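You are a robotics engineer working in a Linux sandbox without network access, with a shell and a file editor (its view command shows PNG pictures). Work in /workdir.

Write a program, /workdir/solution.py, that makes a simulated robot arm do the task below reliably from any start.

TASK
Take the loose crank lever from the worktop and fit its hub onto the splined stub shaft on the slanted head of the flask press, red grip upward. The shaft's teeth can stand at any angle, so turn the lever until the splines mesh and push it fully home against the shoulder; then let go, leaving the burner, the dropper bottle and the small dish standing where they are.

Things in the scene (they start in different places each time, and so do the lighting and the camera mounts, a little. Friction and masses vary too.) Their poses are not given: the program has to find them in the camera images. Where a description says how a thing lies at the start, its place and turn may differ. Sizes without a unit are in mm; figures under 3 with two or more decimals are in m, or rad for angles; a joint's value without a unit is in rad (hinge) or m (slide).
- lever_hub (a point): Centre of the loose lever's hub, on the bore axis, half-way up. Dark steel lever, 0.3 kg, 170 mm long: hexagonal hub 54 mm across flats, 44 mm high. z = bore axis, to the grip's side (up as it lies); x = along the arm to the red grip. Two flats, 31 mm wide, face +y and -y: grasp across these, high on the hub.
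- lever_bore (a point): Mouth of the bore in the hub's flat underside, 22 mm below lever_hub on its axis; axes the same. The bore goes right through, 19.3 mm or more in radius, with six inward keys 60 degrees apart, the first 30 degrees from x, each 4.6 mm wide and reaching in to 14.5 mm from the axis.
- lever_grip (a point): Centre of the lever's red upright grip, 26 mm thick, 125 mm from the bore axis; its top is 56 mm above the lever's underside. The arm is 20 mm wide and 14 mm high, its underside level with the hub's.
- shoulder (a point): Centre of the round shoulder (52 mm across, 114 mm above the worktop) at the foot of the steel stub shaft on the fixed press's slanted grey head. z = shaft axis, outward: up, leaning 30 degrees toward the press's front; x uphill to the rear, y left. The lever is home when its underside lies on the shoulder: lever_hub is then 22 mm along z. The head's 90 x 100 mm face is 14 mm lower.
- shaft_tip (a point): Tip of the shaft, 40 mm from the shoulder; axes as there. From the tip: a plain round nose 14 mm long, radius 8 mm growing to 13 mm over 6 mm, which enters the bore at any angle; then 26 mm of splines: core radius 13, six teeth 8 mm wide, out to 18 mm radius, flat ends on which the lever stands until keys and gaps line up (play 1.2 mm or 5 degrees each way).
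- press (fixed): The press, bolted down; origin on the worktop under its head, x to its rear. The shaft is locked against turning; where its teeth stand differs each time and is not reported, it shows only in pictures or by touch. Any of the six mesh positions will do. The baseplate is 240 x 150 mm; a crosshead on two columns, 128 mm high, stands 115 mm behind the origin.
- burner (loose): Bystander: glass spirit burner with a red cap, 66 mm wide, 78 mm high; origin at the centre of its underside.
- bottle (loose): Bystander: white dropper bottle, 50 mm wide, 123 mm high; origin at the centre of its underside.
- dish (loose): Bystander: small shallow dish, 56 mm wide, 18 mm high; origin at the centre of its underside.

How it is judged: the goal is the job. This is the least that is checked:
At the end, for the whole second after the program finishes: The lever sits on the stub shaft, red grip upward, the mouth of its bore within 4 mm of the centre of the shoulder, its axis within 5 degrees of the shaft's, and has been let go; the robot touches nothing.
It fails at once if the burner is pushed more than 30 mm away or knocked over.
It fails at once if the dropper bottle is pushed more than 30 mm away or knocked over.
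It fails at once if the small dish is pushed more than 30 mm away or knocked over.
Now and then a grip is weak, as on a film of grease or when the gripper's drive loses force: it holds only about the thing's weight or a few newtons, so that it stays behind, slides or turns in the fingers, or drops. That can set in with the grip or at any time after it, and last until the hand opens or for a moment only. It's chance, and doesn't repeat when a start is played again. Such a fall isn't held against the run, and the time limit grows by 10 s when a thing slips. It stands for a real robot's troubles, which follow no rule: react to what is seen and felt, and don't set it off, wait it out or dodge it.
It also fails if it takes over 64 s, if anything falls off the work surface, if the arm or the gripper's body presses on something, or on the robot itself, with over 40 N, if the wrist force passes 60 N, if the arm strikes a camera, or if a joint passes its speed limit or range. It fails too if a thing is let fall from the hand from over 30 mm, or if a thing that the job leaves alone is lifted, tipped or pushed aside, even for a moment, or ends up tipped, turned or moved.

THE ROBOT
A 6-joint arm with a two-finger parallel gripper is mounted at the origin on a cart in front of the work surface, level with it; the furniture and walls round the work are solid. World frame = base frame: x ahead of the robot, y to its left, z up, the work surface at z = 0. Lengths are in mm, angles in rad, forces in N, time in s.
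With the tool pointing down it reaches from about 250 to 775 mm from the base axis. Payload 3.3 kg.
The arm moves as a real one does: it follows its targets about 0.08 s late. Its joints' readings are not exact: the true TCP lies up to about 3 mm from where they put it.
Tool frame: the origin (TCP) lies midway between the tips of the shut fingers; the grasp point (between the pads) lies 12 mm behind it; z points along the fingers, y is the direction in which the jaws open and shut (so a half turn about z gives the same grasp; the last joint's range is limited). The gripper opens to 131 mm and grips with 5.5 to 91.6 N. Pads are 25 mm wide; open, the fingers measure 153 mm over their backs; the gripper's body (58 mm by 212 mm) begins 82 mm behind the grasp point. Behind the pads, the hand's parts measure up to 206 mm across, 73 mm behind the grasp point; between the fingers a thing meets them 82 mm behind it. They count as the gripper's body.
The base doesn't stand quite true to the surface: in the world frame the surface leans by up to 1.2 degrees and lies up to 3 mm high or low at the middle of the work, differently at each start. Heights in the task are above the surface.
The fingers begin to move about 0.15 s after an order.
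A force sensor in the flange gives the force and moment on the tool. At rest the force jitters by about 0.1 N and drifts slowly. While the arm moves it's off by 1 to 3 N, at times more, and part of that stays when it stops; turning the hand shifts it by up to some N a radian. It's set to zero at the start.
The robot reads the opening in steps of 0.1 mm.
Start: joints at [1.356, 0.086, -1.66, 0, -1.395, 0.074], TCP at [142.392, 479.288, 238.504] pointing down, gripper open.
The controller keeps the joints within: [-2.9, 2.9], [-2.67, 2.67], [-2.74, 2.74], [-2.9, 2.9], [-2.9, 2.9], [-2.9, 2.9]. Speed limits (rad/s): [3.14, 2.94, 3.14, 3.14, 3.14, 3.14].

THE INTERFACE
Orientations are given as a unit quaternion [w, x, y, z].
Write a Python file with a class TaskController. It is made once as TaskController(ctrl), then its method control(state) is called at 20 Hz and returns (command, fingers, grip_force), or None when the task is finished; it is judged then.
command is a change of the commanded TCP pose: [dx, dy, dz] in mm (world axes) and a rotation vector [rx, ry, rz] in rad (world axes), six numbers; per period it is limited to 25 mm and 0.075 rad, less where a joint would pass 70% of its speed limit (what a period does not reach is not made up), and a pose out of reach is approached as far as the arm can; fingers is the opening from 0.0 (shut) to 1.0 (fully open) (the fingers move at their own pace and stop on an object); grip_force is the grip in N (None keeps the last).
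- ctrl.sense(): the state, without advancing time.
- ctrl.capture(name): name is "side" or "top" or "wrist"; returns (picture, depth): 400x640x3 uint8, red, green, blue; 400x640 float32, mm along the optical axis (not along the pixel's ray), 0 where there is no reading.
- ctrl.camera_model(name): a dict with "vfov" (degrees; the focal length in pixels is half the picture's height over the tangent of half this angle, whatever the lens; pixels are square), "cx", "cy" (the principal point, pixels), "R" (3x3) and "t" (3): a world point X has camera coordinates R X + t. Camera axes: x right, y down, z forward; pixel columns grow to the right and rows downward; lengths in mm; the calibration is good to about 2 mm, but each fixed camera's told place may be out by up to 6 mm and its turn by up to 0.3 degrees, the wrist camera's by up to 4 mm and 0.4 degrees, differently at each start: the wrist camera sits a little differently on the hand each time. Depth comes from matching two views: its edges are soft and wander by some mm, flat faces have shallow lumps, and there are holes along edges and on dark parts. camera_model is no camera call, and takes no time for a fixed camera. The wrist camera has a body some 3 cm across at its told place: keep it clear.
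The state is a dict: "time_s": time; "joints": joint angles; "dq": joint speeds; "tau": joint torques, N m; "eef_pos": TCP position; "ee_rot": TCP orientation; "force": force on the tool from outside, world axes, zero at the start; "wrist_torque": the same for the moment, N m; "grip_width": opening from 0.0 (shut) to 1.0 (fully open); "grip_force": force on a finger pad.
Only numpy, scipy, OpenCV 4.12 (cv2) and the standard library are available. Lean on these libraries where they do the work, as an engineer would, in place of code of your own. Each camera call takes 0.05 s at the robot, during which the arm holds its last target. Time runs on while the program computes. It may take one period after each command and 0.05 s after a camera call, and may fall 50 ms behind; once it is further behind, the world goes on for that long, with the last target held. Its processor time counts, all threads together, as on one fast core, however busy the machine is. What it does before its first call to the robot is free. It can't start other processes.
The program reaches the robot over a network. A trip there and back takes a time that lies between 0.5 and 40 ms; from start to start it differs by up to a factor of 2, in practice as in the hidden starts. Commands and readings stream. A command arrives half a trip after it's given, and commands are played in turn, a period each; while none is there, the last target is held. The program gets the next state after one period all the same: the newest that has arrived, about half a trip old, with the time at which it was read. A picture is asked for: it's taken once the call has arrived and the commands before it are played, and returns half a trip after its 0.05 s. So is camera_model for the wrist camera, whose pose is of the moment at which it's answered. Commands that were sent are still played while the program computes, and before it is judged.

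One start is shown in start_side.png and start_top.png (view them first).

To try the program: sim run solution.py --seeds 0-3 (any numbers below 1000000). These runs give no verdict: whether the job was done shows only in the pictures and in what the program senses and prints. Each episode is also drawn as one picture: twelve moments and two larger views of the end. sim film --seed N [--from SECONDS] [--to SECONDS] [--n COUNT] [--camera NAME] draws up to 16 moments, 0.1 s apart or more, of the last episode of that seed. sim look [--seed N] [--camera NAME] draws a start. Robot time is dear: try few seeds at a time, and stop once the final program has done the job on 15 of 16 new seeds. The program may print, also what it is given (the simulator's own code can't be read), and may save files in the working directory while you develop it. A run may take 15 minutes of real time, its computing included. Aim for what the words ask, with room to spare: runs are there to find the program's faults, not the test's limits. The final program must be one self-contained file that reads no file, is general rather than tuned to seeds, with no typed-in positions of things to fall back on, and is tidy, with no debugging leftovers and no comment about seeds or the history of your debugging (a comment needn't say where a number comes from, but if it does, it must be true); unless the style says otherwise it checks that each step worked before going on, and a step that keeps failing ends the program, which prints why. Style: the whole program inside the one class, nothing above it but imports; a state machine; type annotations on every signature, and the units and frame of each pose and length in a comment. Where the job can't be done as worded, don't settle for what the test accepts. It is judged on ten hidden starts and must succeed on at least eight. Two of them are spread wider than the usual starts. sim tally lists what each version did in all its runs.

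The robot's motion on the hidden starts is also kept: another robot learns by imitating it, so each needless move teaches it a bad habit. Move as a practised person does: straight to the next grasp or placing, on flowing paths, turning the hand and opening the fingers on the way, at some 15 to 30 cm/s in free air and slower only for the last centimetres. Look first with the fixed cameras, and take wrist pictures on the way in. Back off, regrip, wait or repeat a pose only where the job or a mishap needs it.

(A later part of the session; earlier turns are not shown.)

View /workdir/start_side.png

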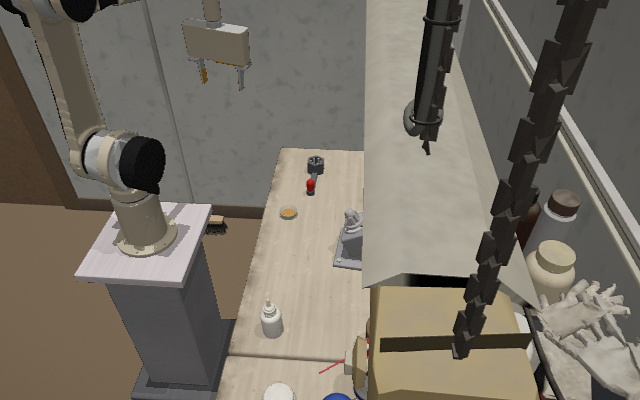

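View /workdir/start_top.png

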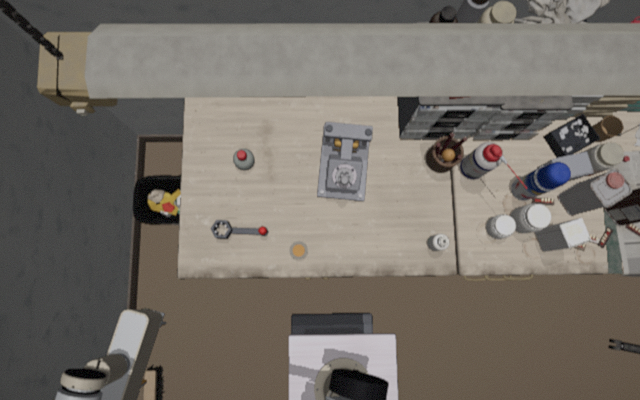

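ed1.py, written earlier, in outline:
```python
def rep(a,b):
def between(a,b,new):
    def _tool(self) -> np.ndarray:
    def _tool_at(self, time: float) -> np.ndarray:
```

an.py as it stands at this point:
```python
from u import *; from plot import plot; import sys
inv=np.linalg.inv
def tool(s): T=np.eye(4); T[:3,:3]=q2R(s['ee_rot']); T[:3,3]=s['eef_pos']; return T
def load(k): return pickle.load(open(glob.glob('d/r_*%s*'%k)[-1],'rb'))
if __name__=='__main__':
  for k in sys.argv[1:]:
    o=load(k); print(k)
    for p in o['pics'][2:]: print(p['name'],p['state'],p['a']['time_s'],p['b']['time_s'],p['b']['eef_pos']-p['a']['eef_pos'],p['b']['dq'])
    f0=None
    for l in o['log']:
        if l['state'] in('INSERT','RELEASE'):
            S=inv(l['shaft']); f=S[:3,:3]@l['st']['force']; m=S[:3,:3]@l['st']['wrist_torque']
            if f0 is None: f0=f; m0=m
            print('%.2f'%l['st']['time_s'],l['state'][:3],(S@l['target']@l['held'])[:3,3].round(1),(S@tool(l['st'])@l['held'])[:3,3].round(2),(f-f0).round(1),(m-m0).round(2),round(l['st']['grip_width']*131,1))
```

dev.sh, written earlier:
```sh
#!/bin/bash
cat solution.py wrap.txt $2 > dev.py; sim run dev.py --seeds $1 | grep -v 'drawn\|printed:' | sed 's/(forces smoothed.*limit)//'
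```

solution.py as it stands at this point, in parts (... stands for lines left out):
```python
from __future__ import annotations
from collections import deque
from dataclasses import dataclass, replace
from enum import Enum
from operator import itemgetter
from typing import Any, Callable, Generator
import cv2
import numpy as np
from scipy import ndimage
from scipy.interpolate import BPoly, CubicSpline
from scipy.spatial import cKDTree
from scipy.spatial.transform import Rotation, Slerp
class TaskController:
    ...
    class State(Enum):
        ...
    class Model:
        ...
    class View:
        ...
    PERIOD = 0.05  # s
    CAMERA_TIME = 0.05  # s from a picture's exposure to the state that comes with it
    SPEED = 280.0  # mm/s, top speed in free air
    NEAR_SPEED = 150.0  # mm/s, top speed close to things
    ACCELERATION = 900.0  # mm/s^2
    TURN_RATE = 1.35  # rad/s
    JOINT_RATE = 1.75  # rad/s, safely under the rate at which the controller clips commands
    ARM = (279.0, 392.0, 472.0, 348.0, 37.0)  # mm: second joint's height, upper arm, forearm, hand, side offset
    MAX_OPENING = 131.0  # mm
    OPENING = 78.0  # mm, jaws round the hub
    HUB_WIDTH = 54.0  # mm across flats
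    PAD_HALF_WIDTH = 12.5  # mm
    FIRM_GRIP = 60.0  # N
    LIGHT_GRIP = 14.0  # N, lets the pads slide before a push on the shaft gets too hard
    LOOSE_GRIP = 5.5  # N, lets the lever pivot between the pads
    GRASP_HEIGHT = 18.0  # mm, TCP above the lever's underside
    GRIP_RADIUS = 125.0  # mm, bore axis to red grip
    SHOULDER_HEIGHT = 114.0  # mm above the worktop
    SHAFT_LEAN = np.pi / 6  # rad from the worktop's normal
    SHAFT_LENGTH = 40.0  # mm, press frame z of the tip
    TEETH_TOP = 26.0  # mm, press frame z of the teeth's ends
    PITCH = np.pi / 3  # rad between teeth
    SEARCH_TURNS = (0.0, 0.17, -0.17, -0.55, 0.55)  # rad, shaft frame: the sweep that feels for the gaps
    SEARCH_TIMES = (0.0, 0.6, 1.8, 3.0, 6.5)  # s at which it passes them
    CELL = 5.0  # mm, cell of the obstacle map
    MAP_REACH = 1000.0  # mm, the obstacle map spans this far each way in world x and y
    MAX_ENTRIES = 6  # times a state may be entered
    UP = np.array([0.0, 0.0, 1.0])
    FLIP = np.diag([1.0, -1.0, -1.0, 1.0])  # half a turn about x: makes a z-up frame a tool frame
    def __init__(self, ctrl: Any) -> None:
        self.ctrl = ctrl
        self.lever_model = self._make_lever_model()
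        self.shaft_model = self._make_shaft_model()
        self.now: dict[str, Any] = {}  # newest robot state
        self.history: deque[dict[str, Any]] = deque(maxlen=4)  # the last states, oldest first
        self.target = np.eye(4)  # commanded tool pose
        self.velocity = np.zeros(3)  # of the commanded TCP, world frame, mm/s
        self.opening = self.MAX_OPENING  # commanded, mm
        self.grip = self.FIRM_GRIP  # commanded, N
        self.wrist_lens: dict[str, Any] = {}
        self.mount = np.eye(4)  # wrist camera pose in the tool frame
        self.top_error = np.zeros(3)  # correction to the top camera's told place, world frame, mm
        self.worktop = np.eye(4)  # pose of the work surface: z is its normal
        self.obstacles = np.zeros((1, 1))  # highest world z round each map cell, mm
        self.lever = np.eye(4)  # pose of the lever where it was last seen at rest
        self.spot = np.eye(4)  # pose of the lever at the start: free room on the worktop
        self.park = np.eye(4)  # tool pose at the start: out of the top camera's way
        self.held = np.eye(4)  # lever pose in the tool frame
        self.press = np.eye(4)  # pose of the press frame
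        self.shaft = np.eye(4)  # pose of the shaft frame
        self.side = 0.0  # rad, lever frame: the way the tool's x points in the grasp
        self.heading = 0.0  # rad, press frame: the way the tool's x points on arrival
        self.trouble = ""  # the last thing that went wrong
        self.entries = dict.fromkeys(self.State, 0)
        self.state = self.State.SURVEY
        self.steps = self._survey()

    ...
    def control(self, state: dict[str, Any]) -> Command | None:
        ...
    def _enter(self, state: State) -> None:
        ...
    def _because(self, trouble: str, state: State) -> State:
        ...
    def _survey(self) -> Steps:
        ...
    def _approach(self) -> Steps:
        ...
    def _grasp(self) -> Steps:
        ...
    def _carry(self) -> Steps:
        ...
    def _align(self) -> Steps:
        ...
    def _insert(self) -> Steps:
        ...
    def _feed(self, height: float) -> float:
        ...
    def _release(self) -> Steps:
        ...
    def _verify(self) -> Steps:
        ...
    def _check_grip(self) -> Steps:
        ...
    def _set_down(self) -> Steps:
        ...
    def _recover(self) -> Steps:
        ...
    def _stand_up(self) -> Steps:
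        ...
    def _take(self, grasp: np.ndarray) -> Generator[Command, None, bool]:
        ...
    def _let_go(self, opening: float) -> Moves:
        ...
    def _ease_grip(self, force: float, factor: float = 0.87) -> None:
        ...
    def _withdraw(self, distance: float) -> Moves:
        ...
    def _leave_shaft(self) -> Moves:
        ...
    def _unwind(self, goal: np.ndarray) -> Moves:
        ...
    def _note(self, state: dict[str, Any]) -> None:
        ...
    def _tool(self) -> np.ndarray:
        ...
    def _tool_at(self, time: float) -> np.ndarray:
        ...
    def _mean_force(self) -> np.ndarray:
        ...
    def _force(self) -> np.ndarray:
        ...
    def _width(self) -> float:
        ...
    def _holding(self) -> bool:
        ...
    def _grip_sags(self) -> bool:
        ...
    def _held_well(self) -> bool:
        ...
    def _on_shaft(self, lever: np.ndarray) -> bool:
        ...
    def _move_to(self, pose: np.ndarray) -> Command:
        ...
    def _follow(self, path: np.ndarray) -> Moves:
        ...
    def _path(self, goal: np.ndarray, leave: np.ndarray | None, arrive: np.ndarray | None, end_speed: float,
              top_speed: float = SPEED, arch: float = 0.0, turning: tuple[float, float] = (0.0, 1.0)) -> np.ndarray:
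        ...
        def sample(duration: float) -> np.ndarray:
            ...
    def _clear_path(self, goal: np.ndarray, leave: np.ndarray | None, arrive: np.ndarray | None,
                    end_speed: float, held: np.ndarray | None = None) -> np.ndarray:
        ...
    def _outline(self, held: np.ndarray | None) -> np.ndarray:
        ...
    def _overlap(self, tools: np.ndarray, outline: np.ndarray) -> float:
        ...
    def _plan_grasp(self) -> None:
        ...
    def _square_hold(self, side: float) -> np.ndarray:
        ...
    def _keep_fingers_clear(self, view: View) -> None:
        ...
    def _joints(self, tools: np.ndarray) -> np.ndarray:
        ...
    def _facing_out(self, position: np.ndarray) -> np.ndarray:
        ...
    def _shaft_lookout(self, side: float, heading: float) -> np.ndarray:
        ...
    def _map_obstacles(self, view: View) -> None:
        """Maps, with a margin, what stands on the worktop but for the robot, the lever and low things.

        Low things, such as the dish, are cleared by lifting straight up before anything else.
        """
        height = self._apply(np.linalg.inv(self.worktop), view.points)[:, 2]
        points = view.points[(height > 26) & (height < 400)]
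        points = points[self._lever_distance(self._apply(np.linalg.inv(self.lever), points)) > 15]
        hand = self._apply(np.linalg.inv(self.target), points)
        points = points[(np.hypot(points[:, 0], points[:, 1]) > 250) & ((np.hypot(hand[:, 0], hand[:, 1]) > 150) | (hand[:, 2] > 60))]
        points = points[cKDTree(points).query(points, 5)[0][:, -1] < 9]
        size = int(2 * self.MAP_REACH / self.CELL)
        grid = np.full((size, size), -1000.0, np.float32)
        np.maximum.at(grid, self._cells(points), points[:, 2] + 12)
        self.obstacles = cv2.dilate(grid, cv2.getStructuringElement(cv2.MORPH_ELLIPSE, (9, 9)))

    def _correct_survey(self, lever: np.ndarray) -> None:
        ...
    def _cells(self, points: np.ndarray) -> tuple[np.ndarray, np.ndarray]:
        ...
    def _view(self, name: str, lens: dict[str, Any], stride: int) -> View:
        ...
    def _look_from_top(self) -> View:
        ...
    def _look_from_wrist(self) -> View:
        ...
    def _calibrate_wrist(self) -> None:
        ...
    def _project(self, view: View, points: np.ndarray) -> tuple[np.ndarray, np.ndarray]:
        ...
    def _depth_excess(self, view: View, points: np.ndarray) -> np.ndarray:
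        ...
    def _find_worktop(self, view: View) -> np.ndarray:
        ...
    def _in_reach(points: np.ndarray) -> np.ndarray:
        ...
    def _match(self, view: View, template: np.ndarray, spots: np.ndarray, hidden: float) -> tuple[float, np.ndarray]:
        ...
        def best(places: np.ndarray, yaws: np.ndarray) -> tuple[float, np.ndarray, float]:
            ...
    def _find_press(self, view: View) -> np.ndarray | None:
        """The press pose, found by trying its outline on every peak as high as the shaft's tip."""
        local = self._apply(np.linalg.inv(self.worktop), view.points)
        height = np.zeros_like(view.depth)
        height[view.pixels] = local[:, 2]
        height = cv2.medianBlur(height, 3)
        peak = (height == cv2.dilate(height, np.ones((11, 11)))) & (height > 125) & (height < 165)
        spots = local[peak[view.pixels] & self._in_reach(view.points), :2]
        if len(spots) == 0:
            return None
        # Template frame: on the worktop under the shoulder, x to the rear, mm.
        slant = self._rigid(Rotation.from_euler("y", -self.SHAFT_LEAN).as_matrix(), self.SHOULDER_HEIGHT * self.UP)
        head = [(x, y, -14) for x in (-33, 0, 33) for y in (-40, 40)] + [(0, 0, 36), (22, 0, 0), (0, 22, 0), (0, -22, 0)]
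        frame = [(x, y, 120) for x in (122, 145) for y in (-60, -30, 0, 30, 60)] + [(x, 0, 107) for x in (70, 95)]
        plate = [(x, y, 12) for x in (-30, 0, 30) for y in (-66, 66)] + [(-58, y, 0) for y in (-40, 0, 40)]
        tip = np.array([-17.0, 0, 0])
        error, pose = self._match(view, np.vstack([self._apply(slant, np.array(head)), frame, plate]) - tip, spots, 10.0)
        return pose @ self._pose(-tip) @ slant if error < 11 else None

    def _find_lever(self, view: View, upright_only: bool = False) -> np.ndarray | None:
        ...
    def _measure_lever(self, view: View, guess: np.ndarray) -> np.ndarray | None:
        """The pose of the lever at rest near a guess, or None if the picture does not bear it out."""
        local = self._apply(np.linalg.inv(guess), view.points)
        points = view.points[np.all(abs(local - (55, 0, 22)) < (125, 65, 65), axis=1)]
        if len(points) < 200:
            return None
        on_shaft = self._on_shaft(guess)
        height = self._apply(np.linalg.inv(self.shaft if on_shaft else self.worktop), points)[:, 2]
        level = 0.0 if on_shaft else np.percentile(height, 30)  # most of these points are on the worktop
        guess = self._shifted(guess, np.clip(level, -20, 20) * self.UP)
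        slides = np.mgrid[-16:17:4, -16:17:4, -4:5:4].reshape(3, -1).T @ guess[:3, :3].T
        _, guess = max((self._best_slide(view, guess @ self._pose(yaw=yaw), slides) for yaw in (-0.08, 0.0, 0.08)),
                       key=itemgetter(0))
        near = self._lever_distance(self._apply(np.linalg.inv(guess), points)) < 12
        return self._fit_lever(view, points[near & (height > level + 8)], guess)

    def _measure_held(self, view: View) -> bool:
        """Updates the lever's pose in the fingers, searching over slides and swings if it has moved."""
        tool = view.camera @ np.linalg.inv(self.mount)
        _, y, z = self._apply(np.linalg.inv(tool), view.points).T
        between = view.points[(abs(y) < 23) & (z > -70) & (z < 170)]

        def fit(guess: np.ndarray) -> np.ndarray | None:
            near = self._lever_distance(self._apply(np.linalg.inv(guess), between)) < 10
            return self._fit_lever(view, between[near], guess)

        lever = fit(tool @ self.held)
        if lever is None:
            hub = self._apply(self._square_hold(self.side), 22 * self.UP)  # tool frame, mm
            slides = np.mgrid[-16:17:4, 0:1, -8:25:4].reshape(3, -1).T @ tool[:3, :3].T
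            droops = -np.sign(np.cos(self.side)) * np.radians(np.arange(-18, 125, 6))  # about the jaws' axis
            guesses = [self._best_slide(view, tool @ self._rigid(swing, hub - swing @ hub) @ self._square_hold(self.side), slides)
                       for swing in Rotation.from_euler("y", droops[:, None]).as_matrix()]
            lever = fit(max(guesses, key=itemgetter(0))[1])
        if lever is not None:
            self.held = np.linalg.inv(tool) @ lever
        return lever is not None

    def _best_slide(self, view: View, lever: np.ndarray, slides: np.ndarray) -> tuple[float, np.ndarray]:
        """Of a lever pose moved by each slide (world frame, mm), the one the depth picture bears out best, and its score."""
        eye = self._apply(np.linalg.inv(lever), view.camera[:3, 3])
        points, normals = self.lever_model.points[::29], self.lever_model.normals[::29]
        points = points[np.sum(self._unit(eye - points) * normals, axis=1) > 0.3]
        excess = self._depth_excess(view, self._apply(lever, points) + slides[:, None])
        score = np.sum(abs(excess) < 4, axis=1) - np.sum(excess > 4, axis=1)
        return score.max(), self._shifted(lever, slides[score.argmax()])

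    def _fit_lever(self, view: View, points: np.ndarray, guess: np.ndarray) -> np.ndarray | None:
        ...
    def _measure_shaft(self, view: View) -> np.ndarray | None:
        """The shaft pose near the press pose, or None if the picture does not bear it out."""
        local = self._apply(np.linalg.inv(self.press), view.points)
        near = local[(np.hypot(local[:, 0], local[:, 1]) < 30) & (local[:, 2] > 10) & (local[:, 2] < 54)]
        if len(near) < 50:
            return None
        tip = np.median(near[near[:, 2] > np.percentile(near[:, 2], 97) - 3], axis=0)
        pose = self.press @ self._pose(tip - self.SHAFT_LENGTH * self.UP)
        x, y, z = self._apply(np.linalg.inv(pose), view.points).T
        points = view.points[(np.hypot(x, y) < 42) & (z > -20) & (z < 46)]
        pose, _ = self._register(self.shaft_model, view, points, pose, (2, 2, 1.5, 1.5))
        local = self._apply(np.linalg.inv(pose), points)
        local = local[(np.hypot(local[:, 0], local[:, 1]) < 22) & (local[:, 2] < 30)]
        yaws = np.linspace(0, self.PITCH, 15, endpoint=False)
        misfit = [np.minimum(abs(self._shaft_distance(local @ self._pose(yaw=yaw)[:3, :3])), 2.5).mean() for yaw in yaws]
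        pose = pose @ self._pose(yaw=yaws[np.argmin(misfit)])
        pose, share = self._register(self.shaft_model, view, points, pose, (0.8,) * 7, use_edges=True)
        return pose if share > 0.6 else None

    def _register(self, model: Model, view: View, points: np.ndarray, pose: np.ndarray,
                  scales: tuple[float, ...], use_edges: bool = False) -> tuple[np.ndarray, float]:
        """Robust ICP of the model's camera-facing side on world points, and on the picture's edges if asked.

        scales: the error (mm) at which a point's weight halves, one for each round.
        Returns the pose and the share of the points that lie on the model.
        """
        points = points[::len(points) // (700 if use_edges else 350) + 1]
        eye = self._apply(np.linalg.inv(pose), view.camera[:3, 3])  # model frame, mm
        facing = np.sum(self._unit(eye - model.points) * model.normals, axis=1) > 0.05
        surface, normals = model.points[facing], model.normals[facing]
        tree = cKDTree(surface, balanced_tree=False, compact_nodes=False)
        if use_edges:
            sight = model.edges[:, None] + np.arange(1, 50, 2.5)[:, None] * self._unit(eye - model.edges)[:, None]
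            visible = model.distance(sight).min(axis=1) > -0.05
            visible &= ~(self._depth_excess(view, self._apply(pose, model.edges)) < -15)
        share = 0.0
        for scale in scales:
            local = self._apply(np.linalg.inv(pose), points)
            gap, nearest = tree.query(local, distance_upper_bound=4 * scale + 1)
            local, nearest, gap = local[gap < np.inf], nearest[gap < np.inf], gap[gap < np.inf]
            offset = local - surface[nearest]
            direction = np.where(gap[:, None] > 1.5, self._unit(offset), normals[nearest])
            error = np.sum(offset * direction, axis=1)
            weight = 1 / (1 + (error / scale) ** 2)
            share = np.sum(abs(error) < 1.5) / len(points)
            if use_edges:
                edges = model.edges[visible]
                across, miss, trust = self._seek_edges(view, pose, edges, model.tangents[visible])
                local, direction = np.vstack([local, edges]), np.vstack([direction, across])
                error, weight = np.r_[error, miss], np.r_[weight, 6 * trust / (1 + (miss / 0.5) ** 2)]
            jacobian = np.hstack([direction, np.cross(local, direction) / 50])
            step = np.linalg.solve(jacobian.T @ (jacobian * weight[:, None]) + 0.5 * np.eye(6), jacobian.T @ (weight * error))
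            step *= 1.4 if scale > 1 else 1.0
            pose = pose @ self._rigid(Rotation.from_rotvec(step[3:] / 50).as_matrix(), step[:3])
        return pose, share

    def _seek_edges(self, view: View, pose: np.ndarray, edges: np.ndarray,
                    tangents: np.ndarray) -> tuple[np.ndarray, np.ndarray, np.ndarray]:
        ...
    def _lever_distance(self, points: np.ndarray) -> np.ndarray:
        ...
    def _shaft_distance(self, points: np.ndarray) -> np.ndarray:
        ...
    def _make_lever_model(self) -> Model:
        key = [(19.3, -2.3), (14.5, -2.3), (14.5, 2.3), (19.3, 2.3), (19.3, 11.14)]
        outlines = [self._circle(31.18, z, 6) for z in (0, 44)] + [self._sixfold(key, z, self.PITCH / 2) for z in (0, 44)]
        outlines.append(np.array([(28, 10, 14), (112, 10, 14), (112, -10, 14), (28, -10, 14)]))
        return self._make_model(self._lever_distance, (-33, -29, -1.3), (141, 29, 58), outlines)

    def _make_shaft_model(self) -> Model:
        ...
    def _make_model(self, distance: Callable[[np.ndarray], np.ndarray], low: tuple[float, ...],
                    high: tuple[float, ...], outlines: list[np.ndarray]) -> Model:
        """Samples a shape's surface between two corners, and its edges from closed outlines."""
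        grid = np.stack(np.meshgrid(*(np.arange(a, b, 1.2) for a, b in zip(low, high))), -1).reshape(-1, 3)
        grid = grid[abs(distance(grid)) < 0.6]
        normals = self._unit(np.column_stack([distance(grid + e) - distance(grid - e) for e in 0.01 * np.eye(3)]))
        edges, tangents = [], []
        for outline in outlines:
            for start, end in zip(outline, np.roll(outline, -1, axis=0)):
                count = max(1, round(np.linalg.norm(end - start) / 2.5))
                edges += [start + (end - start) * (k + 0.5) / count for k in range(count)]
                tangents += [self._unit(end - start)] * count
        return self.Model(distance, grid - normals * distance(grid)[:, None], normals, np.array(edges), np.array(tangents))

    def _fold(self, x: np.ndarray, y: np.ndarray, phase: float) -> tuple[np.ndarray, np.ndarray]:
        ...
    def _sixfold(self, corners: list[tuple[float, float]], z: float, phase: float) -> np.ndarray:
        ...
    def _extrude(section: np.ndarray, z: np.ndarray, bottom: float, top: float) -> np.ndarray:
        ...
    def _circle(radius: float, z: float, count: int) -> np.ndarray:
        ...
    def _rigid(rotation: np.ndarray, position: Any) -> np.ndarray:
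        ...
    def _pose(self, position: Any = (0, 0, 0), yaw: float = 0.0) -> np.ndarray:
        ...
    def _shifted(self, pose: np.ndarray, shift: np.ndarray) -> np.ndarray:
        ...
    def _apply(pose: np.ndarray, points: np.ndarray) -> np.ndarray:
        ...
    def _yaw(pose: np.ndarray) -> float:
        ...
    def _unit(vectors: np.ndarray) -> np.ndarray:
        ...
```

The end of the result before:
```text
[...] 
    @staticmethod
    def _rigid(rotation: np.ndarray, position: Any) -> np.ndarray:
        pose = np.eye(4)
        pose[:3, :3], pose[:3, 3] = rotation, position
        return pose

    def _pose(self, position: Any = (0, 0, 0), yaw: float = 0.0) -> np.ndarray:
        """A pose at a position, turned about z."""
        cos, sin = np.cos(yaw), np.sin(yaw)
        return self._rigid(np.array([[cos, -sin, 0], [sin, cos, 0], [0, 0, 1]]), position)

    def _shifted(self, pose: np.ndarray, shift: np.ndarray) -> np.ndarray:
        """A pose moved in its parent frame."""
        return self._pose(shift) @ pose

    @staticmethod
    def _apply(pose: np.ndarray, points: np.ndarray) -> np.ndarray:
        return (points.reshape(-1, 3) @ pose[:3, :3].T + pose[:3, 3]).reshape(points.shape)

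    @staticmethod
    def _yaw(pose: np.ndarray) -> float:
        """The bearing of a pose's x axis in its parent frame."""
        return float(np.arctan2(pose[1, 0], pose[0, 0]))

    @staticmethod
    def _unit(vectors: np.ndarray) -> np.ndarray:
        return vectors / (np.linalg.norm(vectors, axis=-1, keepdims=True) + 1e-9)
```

```bash
cd /workdir; python3 - <<'E'
import ed1
from ed1 import *
rep("""        points = points[(np.hypot(points[:, 0], points[:, 1]) > 250) & ((np.hypot(hand[:, 0], hand[:, 1]) > 150) | (hand[:, 2] > 60))]
        points = points[cKDTree(points).query(points, 5)[0][:, -1] < 9]""","""        on_hand = (np.hypot(hand[:, 0], hand[:, 1]) < 150) & (hand[:, 2] < 60)
        points = points[~on_hand & (np.hypot(points[:, 0], points[:, 1]) > 250)]
        points = points[cKDTree(points).query(points, 5)[0][:, -1] < 9]  # drops stray points""")
rep("        hand = self._apply(np.linalg.inv(self.target), points)\n","        hand = self._apply(np.linalg.inv(self.target), points)  # tool frame, mm\n")
rep("            hub = self._apply(self._square_hold(self.side), 22 * self.UP)","            square = self._square_hold(self.side)\n            hub = self._apply(square, 22 * self.UP)")
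rep("swing @ hub) @ self._square_hold(self.side), slides)","swing @ hub) @ square, slides)")
rep("-8:25:4].reshape(3, -1).T @ tool[:3, :3].T","-8:25:4].reshape(3, -1).T @ tool[:3, :3].T  # world frame, mm")
rep("-4:5:4].reshape(3, -1).T @ guess[:3, :3].T","-4:5:4].reshape(3, -1).T @ guess[:3, :3].T  # world frame, mm")
rep('''"""Of a lever pose moved by each slide (world frame, mm), the one the depth picture bears out best, and its score."""''','''"""Moves a lever pose by each slide (world frame, mm); returns the best score against the depth and its pose."""''')
rep("""        misfit = [np.minimum(abs(self._shaft_distance(local @ self._pose(yaw=yaw)[:3, :3])), 2.5).mean() for yaw in yaws]
        pose = pose @ self._pose(yaw=yaws[np.argmin(misfit)])""","""        misfit = abs(self._shaft_distance(local @ Rotation.from_euler("z", yaws[:, None]).as_matrix()))  # mm
        pose = pose @ self._pose(yaw=yaws[np.minimum(misfit, 2.5).sum(axis=1).argmin()])""")
rep("""            step = np.linalg.solve(jacobian.T @ (jacobian * weight[:, None]) + 0.5 * np.eye(6), jacobian.T @ (weight * error))
            step *= 1.4 if scale > 1 else 1.0""","""            weighted = jacobian.T * weight
            step = np.linalg.solve(weighted @ jacobian + 0.5 * np.eye(6), weighted @ error)
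            step *= 1.4 if scale > 1 else 1.0  # the rough rounds are hurried along""")
rep("            if use_edges:\n                edges = model","            if use_edges and visible.any():\n                edges = model")
rep("""        outlines = [self._circle(31.18, z, 6) for z in (0, 44)] + [self._sixfold(key, z, self.PITCH / 2) for z in (0, 44)]
""","""        outlines = [self._circle(31.18, z, 6) for z in (0, 44)]
        outlines += [self._sixfold(key, z, self.PITCH / 2) for z in (0, 44)]
""")
rep("        return self.Model(distance, grid - normals * distance(grid)[:, None], normals,","        surface = grid - normals * distance(grid)[:, None]\n        return self.Model(distance, surface, normals,")
rep("        head = [(x, y, -14) for x in (-33, 0, 33) for y in (-40, 40)] + [(0, 0, 36), (22, 0, 0), (0, 22, 0), (0, -22, 0)]\n","        head = [(x, y, -14) for x in (-33, 0, 33) for y in (-40, 40)]  # press frame, mm\n        head += [(0, 0, 36), (22, 0, 0), (0, 22, 0), (0, -22, 0)]\n")
rep("        error, pose = self._match(view, np.vstack([self._apply(slant, np.array(head)), frame, plate]) - tip, spots, 10.0)","        template = np.vstack([self._apply(slant, np.array(head)), frame, plate])\n        error, pose = self._match(view, template - tip, spots, 10.0)")
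rep("        tip = np.array([-17.0, 0, 0])","        tip = np.array([-17.0, 0, 0])  # under the shaft's highest point")
rep("self.wrist_lens: dict[str, Any] = {}","self.wrist_lens: dict[str, Any] = {}  # the wrist camera's told model")
open('solution.py','w').write(ed1.s)
E
awk 'length>120{print FNR": "$0}' solution.py; grep -n lambda solution.py
cat > injD.txt <<'E'
    def _carry(s):
        if s.entries[s.State.CARRY]==1:
            a=np.random.default_rng().choice([0.45,0.8]); print('pitch',a); t0=s.target.copy()
            for _ in range(14): s._ease_grip(5.5,.8); yield s._move_to(s.target)
            g=t0@s._pose((0,0,-12))@s._rigid(Rotation.from_euler('y',np.cos(s.side)*a).as_matrix(),(0,0,0))@s._pose((0,0,12))
            yield from s._follow(s._path(g,None,None,0.0))
            s.grip=60.0
            for _ in range(5): yield s._move_to(s.target)
            yield from s._follow(s._path(s._shifted(g,120*s.UP),None,None,0.0))
            yield from s._follow(s._path(s._shifted(t0,130*s.UP),None,None,0.0))
            return s.State.CHECK_GRIP
        return (yield from super()._carry())
E
for s in 113 122 104 137; do ./dev.sh $s injD.txt; done
```

```text
806:         matches = [(*self._match(view, self._apply(rest, points), np.array(spots), 25.0), rest) for rest, points in rests]
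seed 113: ran (19.77 s, 0.16 s of it while the program computed)
  peaks : {'wrist_N': 16.02, 'joint_speed': 0.49}
    pitch 0.8
    7.7 s: the grip is not good enough to go on
    Lever fitted.
    APPROACH@0.2 GRASP@2.8 CARRY@4.0 CHECK_GRIP@7.6 SET_DOWN@7.7 RECOVER@10.1 APPROACH@11.5 GRASP@11.7 CARRY@13.1 ALIGN@14.6 INSERT@15.3 RELEASE@17.4 VERIFY@18.3 DONE@18.5
    held [  0.57  -0.04 -17.76] [ 0.06 -0.1  -0.11] final [-0.74  0.57 -0.31] [-0.17  0.08 -0.03] minshare 0.24 head 0 side 0 arch [(0, 0), (12, 0), (0, 0), (0, 0)] d/r_20235_610.pkl
1 run
seed 122: ran (19.49 s, 0.17 s of it while the program computed)
  peaks : {'wrist_N': 23.41, 'joint_speed': 0.57}
    pitch 0.8
    7.7 s: the grip is not good enough to go on
    Lever fitted.
    APPROACH@0.2 GRASP@2.7 CARRY@3.9 CHECK_GRIP@7.6 SET_DOWN@7.7 RECOVER@10.2 APPROACH@11.6 GRASP@11.8 CARRY@13.0 ALIGN@14.4 INSERT@15.2 RELEASE@17.2 VERIFY@18.1 DONE@18.2
    held [  0.05  -0.06 -17.48] [ 0.08  0.1  -0.11] final [-0.46  1.59  0.38] [-0.38  0.22  0.25] minshare 0.27 head 0 side 0 arch [(0, 0), (12, 0), (0, 0), (0, 0)] d/r_20265_451.pkl
1 run
seed 104: stopped at 4.97 s: the arm or the gripper's body pressed on something with over 40 N (gripper body/arm wrist3 on stub_c1) (4.97 s, 0.11 s of it while the program computed)
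  peaks : {'wrist_N': 49.75, 'joint_speed': 0.47}
    pitch 0.8
1 run
seed 137: ran (18.45 s, 0.28 s of it while the program computed)
  peaks : {'wrist_N': 20.23, 'joint_speed': 0.41}
    pitch 0.45
    6.9 s: the grip is not good enough to go on
    Lever fitted.
    APPROACH@0.2 GRASP@2.3 CARRY@3.5 CHECK_GRIP@6.8 SET_DOWN@6.9 RECOVER@8.8 APPROACH@10.2 GRASP@10.4 CARRY@11.7 ALIGN@13.2 INSERT@13.9 RELEASE@16.0 VERIFY@16.9 DONE@17.0
    held [ -0.15  -0.02 -17.41] [-179.67   -0.04    0.18] final [ 1.03 -0.46 -0.1 ] [0.06 0.04 0.25] minshare 0.67 head 0 side 180 arch [(0, 0), (9, 0), (0, 0), (0, 0)] d/r_20305_579.pkl
1 run
```

```bash
cd /workdir; python3 - <<'E'
import ed1
from ed1 import *
rep("""        matches = [(*self._match(view, self._apply(rest, points), np.array(spots), 25.0), rest) for rest, points in rests]""","""        matches = [(*self._match(view, self._apply(rest, points), np.array(spots), 25.0), rest)
                   for rest, points in rests]""")
open('solution.py','w').write(ed1.s)
E
mkdir -p d/old; mv d/r_* d/old/; for s in 117 177 153 114 151 123; do ./dev.sh $s | grep -v '^1 run'; done
cat > clr.py <<'E'
from an import *
from solution import TaskController as TC
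from scipy.spatial import cKDTree
c=TC(None)
class C:
    def capture(s,n): return s.p['im'],s.p['d']
    def camera_model(s,n): return s.p['lens']
    def sense(s): return s.p['b']
c.ctrl=C()
def box(hx,y0,y1,z0,z1): return np.array([(x,s*y,z) for x in np.linspace(-hx,hx,5) for y in np.linspace(y0,y1,max(2,int((y1-y0)/8))) for z in (z0,z1) for s in (1,-1)])
for f in sorted(glob.glob('d/r_*')):
    o=pickle.load(open(f,'rb')); L=o['log']; c.ctrl.p=o['pics'][1]; c.top_error=np.zeros(3); err=[l for l in L if l['state']=='GRASP'][0]['lever'][:3,3]-L[0]['lever'][:3,3]; c.top_error=err
    v=c._look_from_top(); W=o['worktop']; Q=c._apply(inv(W),v.points); r,g,b=v.colour[v.pixels].T; on=(Q[:,0]>330)&(Q[:,0]<850)&(Q[:,1]>-290)&(Q[:,1]<480)
    S=L[-1]['shaft']; far=np.linalg.norm((v.points-c._apply(L[-1]['press'],np.array([80,0,-50.])))[:,:2],axis=1)
    dish=np.median(Q[on&(r>1.15*g)&(g>1.35*b)&(r<1.7*g)&(Q[:,2]<22)&(Q[:,2]>-5)&(far>110)&(Q[:,1]>-100)],0); burn=np.median(Q[on&(r>1.8*g)&(Q[:,2]>66)&(Q[:,2]<90)&(Q[:,1]>0)],0)
    k=(Q[:,0]>340)&(Q[:,0]<560)&(Q[:,1]>-300)&(Q[:,1]<-100)&(Q[:,2]>70)&(Q[:,2]<130)&(abs(r-b)<25)&(np.linalg.norm((v.points-S[:3,3])[:,:2],axis=1)>80)&(far>90); bot=np.median(Q[k],0) if k.any() else np.full(3,1e4)
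    m=np.full(3,1e9); q=np.array([l['st']['joints'] for l in L])
    for l in L:
        T=inv(W)@tool(l['st']); w=l['st']['grip_width']*131/2; P=np.vstack([box(12.5,w,w+11,0,-40),box(29,0,106,-90,-94)])
        if l['state'] in('CARRY','ALIGN','INSERT'): P=np.vstack([P,c._apply(l['held'],c.lever_model.points[::40])])
        P=c._apply(T,P)
        for i,(p,R,H) in enumerate(((dish,28,18),(burn,33,78),(bot,25,123))): m[i]=min(m[i],np.hypot(np.maximum(np.hypot(*(P[:,:2]-p[:2]).T)-R,0),np.maximum(P[:,2]-H,0)).min())
    print(f[4:13],'gap dish/burner/bottle',m.round(),'q3 %.2f q5 %.2f q6 %.2f'%(q[:,2].min(),q[:,4].max(),abs(q[:,5]).max()))
E
python3 clr.py
```

```text
seed 117: ran (10.72 s, 0.12 s of it while the program computed)
  peaks : {'wrist_N': 11.01, 'joint_speed': 0.27}
    4.6 s: felt the lever slip or knock
    Lever fitted.
    APPROACH@0.2 GRASP@2.3 CARRY@3.5 CHECK_GRIP@4.6 CARRY@4.7 ALIGN@5.6 INSERT@6.4 RELEASE@8.4 VERIFY@9.3 DONE@9.4
    held [ -2.99  -0.09 -18.94] [-0.11  5.11 -0.23] final [-1.13  1.31  0.04] [-0.32 -0.08 -0.22] minshare 0.68 head 0 side 0 arch [(0, 0), (0, 0), (8, 0)] d/r_20343_687.pkl
seed 177: ran (10.49 s, 0.09 s of it while the program computed)
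  peaks : {'wrist_N': 26.5, 'joint_speed': 0.39}
    Lever fitted.
    APPROACH@0.2 GRASP@2.2 CARRY@3.4 ALIGN@5.7 INSERT@6.5 RELEASE@8.2 VERIFY@9.1 DONE@9.2
    held [  0.64  -0.16 -17.7 ] [179.82  -0.18   0.35] final [ 0.22 -0.08  0.1 ] [-0.03  0.26  0.15] minshare 0.7 head 0 side 180 arch [(0, 0), (0, 0)] d/r_20365_468.pkl
seed 153: ran (9.96 s, 0.21 s of it while the program computed)
  peaks : {'wrist_N': 6.41, 'joint_speed': 0.2}
    Lever fitted.
    APPROACH@0.1 GRASP@2.3 CARRY@3.5 ALIGN@5.0 INSERT@5.8 RELEASE@7.6 VERIFY@8.5 DONE@8.6
    held [  0.33   0.14 -16.73] [-0.32  0.14 -0.01] final [-0.62  0.52  0.47] [-0.26 -0.05  0.15] minshare 0.7 head 0 side 0 arch [(0, 0), (0, 0)] d/r_20384_655.pkl
seed 114: ran (9.92 s, 0.17 s of it while the program computed)
  peaks : {'wrist_N': 16.25, 'joint_speed': 0.47}
    Lever fitted.
    APPROACH@0.2 GRASP@2.0 CARRY@3.2 ALIGN@4.8 INSERT@5.5 RELEASE@7.5 VERIFY@8.4 DONE@8.5
    held [  0.26  -0.1  -16.65] [-0.17  0.03 -0.43] final [-0.53  0.32  0.06] [-0.14 -0.06 -0.28] minshare 0.72 head 0 side 0 arch [(0, 0), (0, 0)] d/r_20404_436.pkl
seed 151: ran (10.81 s, 0.25 s of it while the program computed)
  peaks : {'wrist_N': 12.94, 'joint_speed': 0.25}
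    5.3 s: felt the lever slip or knock
    Lever fitted.
    APPROACH@0.2 GRASP@2.2 CARRY@3.4 CHECK_GRIP@5.3 CARRY@5.5 ALIGN@5.7 INSERT@6.6 RELEASE@8.4 VERIFY@9.3 DONE@9.4
    held [ -0.42   0.36 -18.03] [179.92   2.45  -0.24] final [ 0.18 -0.88  0.63] [-0.02  0.31 -0.18] minshare 0.7 head -30 side 180 arch [(0, 0), (0, 0), (2, 0)] d/r_20427_509.pkl
seed 123: ran (10.58 s, 0.28 s of it while the program computed)
  peaks : {'wrist_N': 27.0, 'joint_speed': 0.33}
    Lever fitted.
    APPROACH@0.2 GRASP@2.1 CARRY@3.4 ALIGN@5.3 INSERT@6.2 RELEASE@8.2 VERIFY@9.1 DONE@9.2
    held [  0.19  -0.06 -17.63] [-0.07  0.14 -0.23] final [-1.27 -0.3  -0.02] [ 0.32  0.27 -0.39] minshare 0.71 head 0 side 0 arch [(0, 0), (0, 0)] d/r_20448_466.pkl
20343_687 gap dish/burner/bottle [ 87. 110. 181.] q3 -2.00 q5 -0.40 q6 1.11
20365_468 gap dish/burner/bottle [70. 29. 96.] q3 -2.46 q5 -0.67 q6 1.03
20384_655 gap dish/burner/bottle [  7.  88. 134.] q3 -2.06 q5 -0.61 q6 0.86
20404_436 gap dish/burner/bottle [ 12.  99. 132.] q3 -2.56 q5 -0.60 q6 0.25
20427_509 gap dish/burner/bottle [ 95. 118.  32.] q3 -2.27 q5 -0.72 q6 0.52
20448_466 gap dish/burner/bottle [100.  39. 110.] q3 -2.48 q5 -0.59 q6 0.87
```

```bash
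cd /workdir; python3 - <<'E'
import ast,re
src=open('solution.py').read(); t=ast.parse(src)
print([type(n).__name__ for n in t.body if not isinstance(n,(ast.Import,ast.ImportFrom))])
for n in ast.walk(t):
    if isinstance(n,ast.FunctionDef):
        if n.returns is None or any(a.annotation is None and a.arg!='self' for a in n.args.args): print('unannotated',n.name)
        if len(re.findall(r'\b'+n.name+r'\b',src))<2: print('unused',n.name)
    if isinstance(n,(ast.Import,ast.ImportFrom)):
        for a in n.names:
            if len(re.findall(r'\b'+(a.asname or a.name)+r'\b',src))<2: print('unused import',a.name)
for k in re.findall(r'^    ([A-Z_]+) =',src,re.M):
    if src.count(k)<2: print('unused const',k)
print(max(map(len,src.split('\n'))), re.findall(r'(?i)seed|debug|open\(',src))
E
sim run solution.py --seeds 300-315 | sed 's/(forces smoothed.*limit)//' | grep -v printed: | tee final.txt | grep -v drawn
```

```text
['ClassDef']
unused import annotations
unused __init__
unused control
120 []
seed 300: ran (10.75 s, 0.23 s of it while the program computed)
  peaks : {'wrist_N': 12.98, 'joint_speed': 0.36}
    Lever fitted.
seed 301: ran (11.09 s, 0.19 s of it while the program computed)
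  peaks : {'wrist_N': 8.47, 'joint_speed': 0.55}
    Lever fitted.
seed 302: ran (10.12 s, 0.22 s of it while the program computed)
  peaks : {'wrist_N': 7.41, 'joint_speed': 0.41}
    Lever fitted.
seed 303: ran (9.83 s, 0.28 s of it while the program computed)
  peaks : {'wrist_N': 7.25, 'joint_speed': 0.39}
    Lever fitted.
seed 304: ran (11.01 s, 0.11 s of it while the program computed)
  peaks : {'wrist_N': 14.39, 'joint_speed': 0.37}
    Lever fitted.
seed 305: ran (14.48 s, 0.24 s of it while the program computed)
  peaks : {'wrist_N': 18.12, 'joint_speed': 0.53}
    8.0 s: the bore does not take the nose
    Lever fitted.
seed 306: ran (10.98 s, 0.23 s of it while the program computed)
  peaks : {'wrist_N': 12.88, 'joint_speed': 0.45}
    Lever fitted.
seed 307: ran (9.54 s, 0.17 s of it while the program computed)
  peaks : {'wrist_N': 9.69, 'joint_speed': 0.47}
    Lever fitted.
seed 308: ran (9.68 s, 0.11 s of it while the program computed)
  peaks : {'wrist_N': 25.09, 'joint_speed': 0.3}
    Lever fitted.
seed 309: ran (10.17 s, 0.16 s of it while the program computed)
  peaks : {'wrist_N': 14.34, 'joint_speed': 0.3}
    Lever fitted.
seed 310: ran (10.34 s, 0.12 s of it while the program computed)
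  peaks : {'wrist_N': 11.04, 'joint_speed': 0.32}
    Lever fitted.
seed 311: ran (10.69 s, 0.13 s of it while the program computed)
  peaks : {'wrist_N': 23.26, 'joint_speed': 0.45}
    Lever fitted.
seed 312: ran (10.87 s, 0.11 s of it while the program computed)
  peaks : {'wrist_N': 10.13, 'joint_speed': 0.47}
    Lever fitted.
seed 313: ran (10.37 s, 0.12 s of it while the program computed)
  peaks : {'wrist_N': 11.84, 'joint_speed': 0.31}
    Lever fitted.
seed 314: ran (10.0 s, 0.11 s of it while the program computed)
  peaks : {'wrist_N': 19.56, 'joint_speed': 0.49}
    Lever fitted.
seed 315: ran (11.7 s, 0.1 s of it while the program computed)
  peaks : {'wrist_N': 12.65, 'joint_speed': 0.42}
    Lever fitted.
16 run
```

```bash
cd /workdir; python3 -c "
import cv2,numpy as np,re
fs=re.findall(r'seed (\d+) drawn, picture: (\S+)',open('final.txt').read()); print(len(fs))
im=[]
for s,f in fs:
    a=cv2.imread(f); w=a[675:1020,130:470]; t=a[760:1020,730:1070]; im.append(cv2.putText(np.vstack([w,t]).copy(),s,(3,20),0,.7,(0,255,255),2))
while len(im)%6: im.append(im[0]*0)
cv2.imwrite('m.png',np.vstack([np.hstack(im[i:i+6]) for i in range(0,len(im),6)]))"; sim film --seed 305 --from 5.5 --to 11.5 --n 16 --camera wrist; sim tally
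```

View /workdir/m.png

View /workdir/pics/part_4_305.png

```text
16
picture: /workdir/pics/part_4_305.png
versions 1-5: 26 runs
version 6, dev.py: 10 runs, on seeds 14-23; peak wrist force 28 N, highest fall 0 mm, largest shift of a thing to be left alone 0 mm
version 7, dev.py: 12 runs, on seeds 24-35; peak wrist force 28 N, highest fall 0 mm, largest shift of a thing to be left alone 0 mm
version 8, dev.py: 6 runs, on seeds 35-40; peak wrist force 29 N, highest fall 2 mm, largest shift of a thing to be left alone 0 mm
version 9, dev.py: 8 runs, on seeds 41-48; peak wrist force 38 N, highest fall 112 mm, largest shift of a thing to be left alone 249 mm
version 10, dev.py: 4 runs, on seeds 49-52; peak wrist force 45 N, highest fall 28 mm, largest shift of a thing to be left alone 0 mm
version 11, dev.py: 8 runs, on seeds 50,109,115-116,130,155,164-165; peak wrist force 28 N, highest fall 0 mm, largest shift of a thing to be left alone 0 mm
version 12, dev.py: 4 runs, on seeds 101,120,129,152; peak wrist force 9 N, highest fall 69 mm, largest shift of a thing to be left alone 0 mm
version 13, dev.py: 1 runs, on seeds 152; peak wrist force 12 N, highest fall 0 mm, largest shift of a thing to be left alone 0 mm
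version 14, dev.py: 2 runs, on seeds 120,129; peak wrist force 61 N, highest fall 7 mm, largest shift of a thing to be left alone 0 mm
version 15, dev.py: 4 runs, on seeds 104,113,122,137; peak wrist force 50 N, highest fall 0 mm, largest shift of a thing to be left alone 0 mm
version 16, dev.py: 6 runs, on seeds 114,117,123,151,153,177; peak wrist force 27 N, highest fall 0 mm, largest shift of a thing to be left alone 0 mm
version 17, solution.py as it stands: 16 runs, on seeds 300-315; peak wrist force 25 N, highest fall 0 mm, largest shift of a thing to be left alone 0 mm
```

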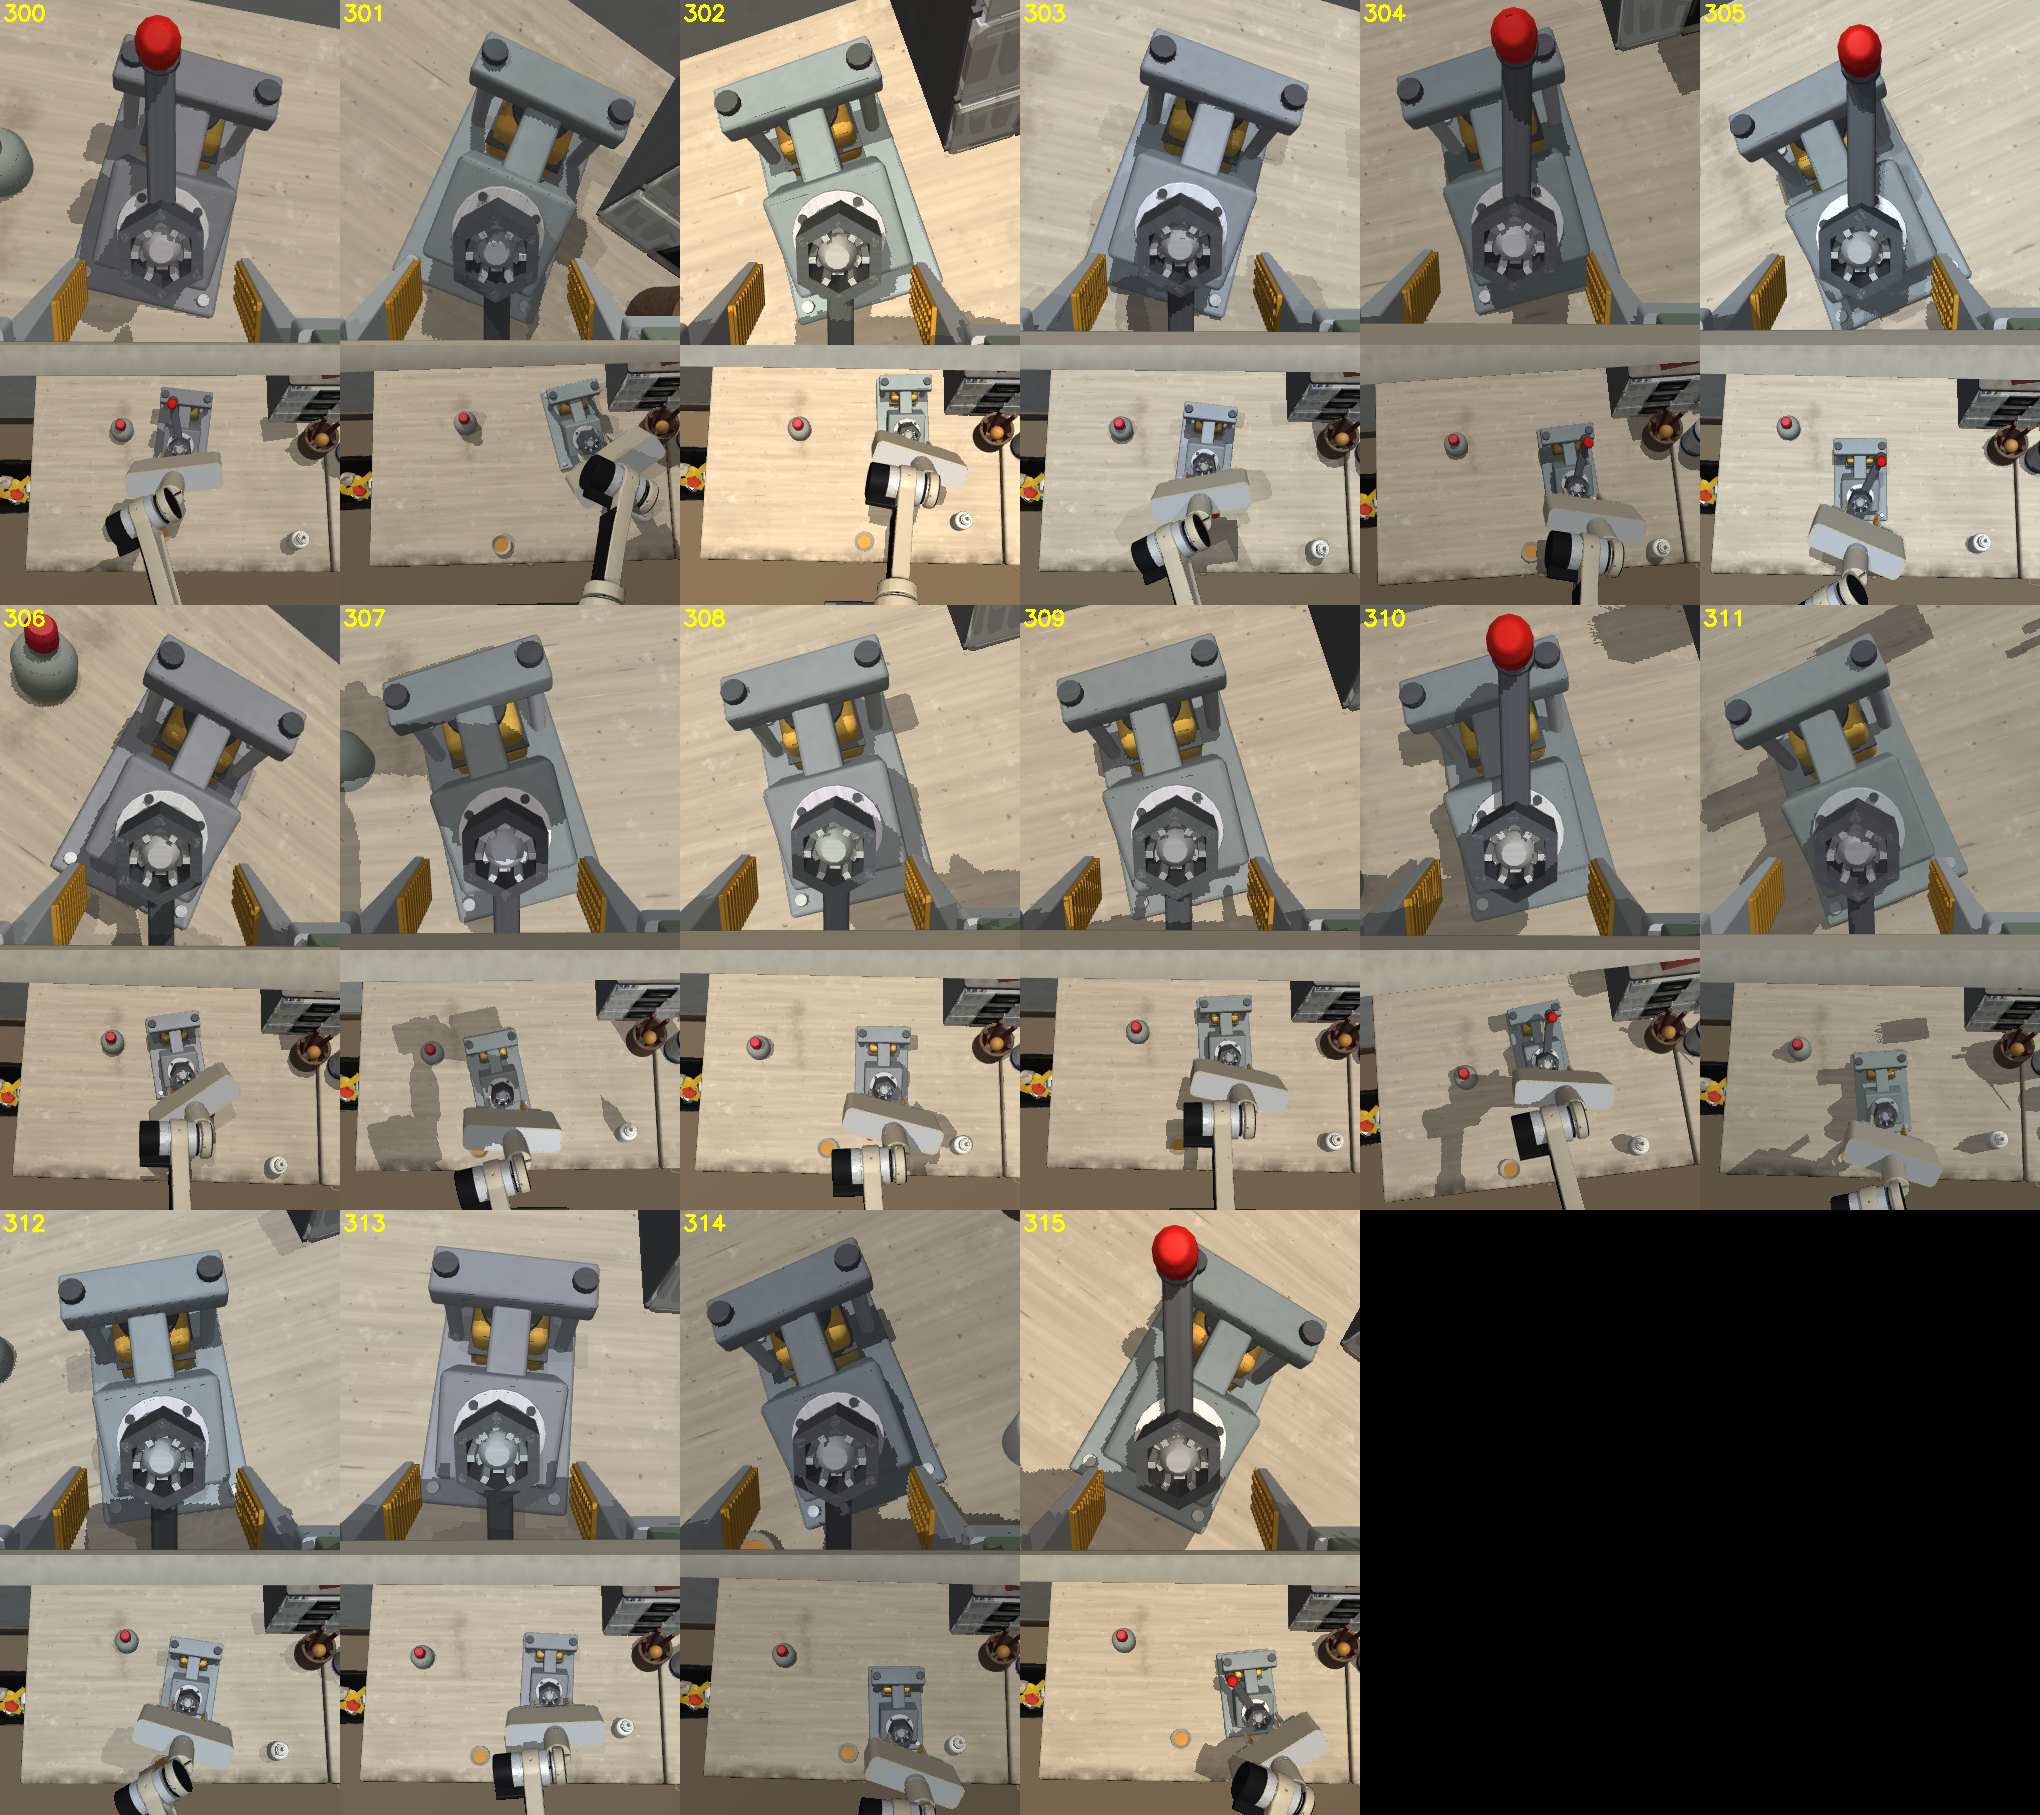

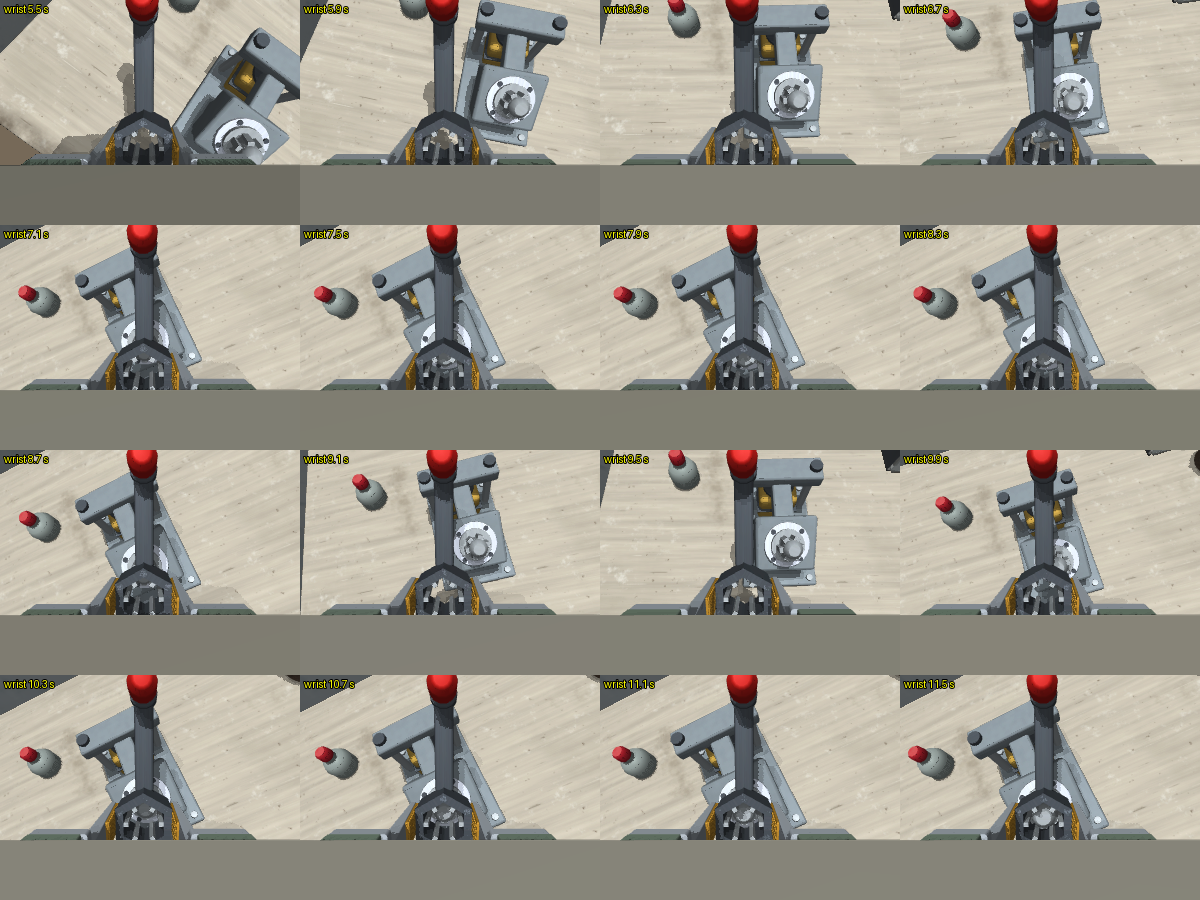

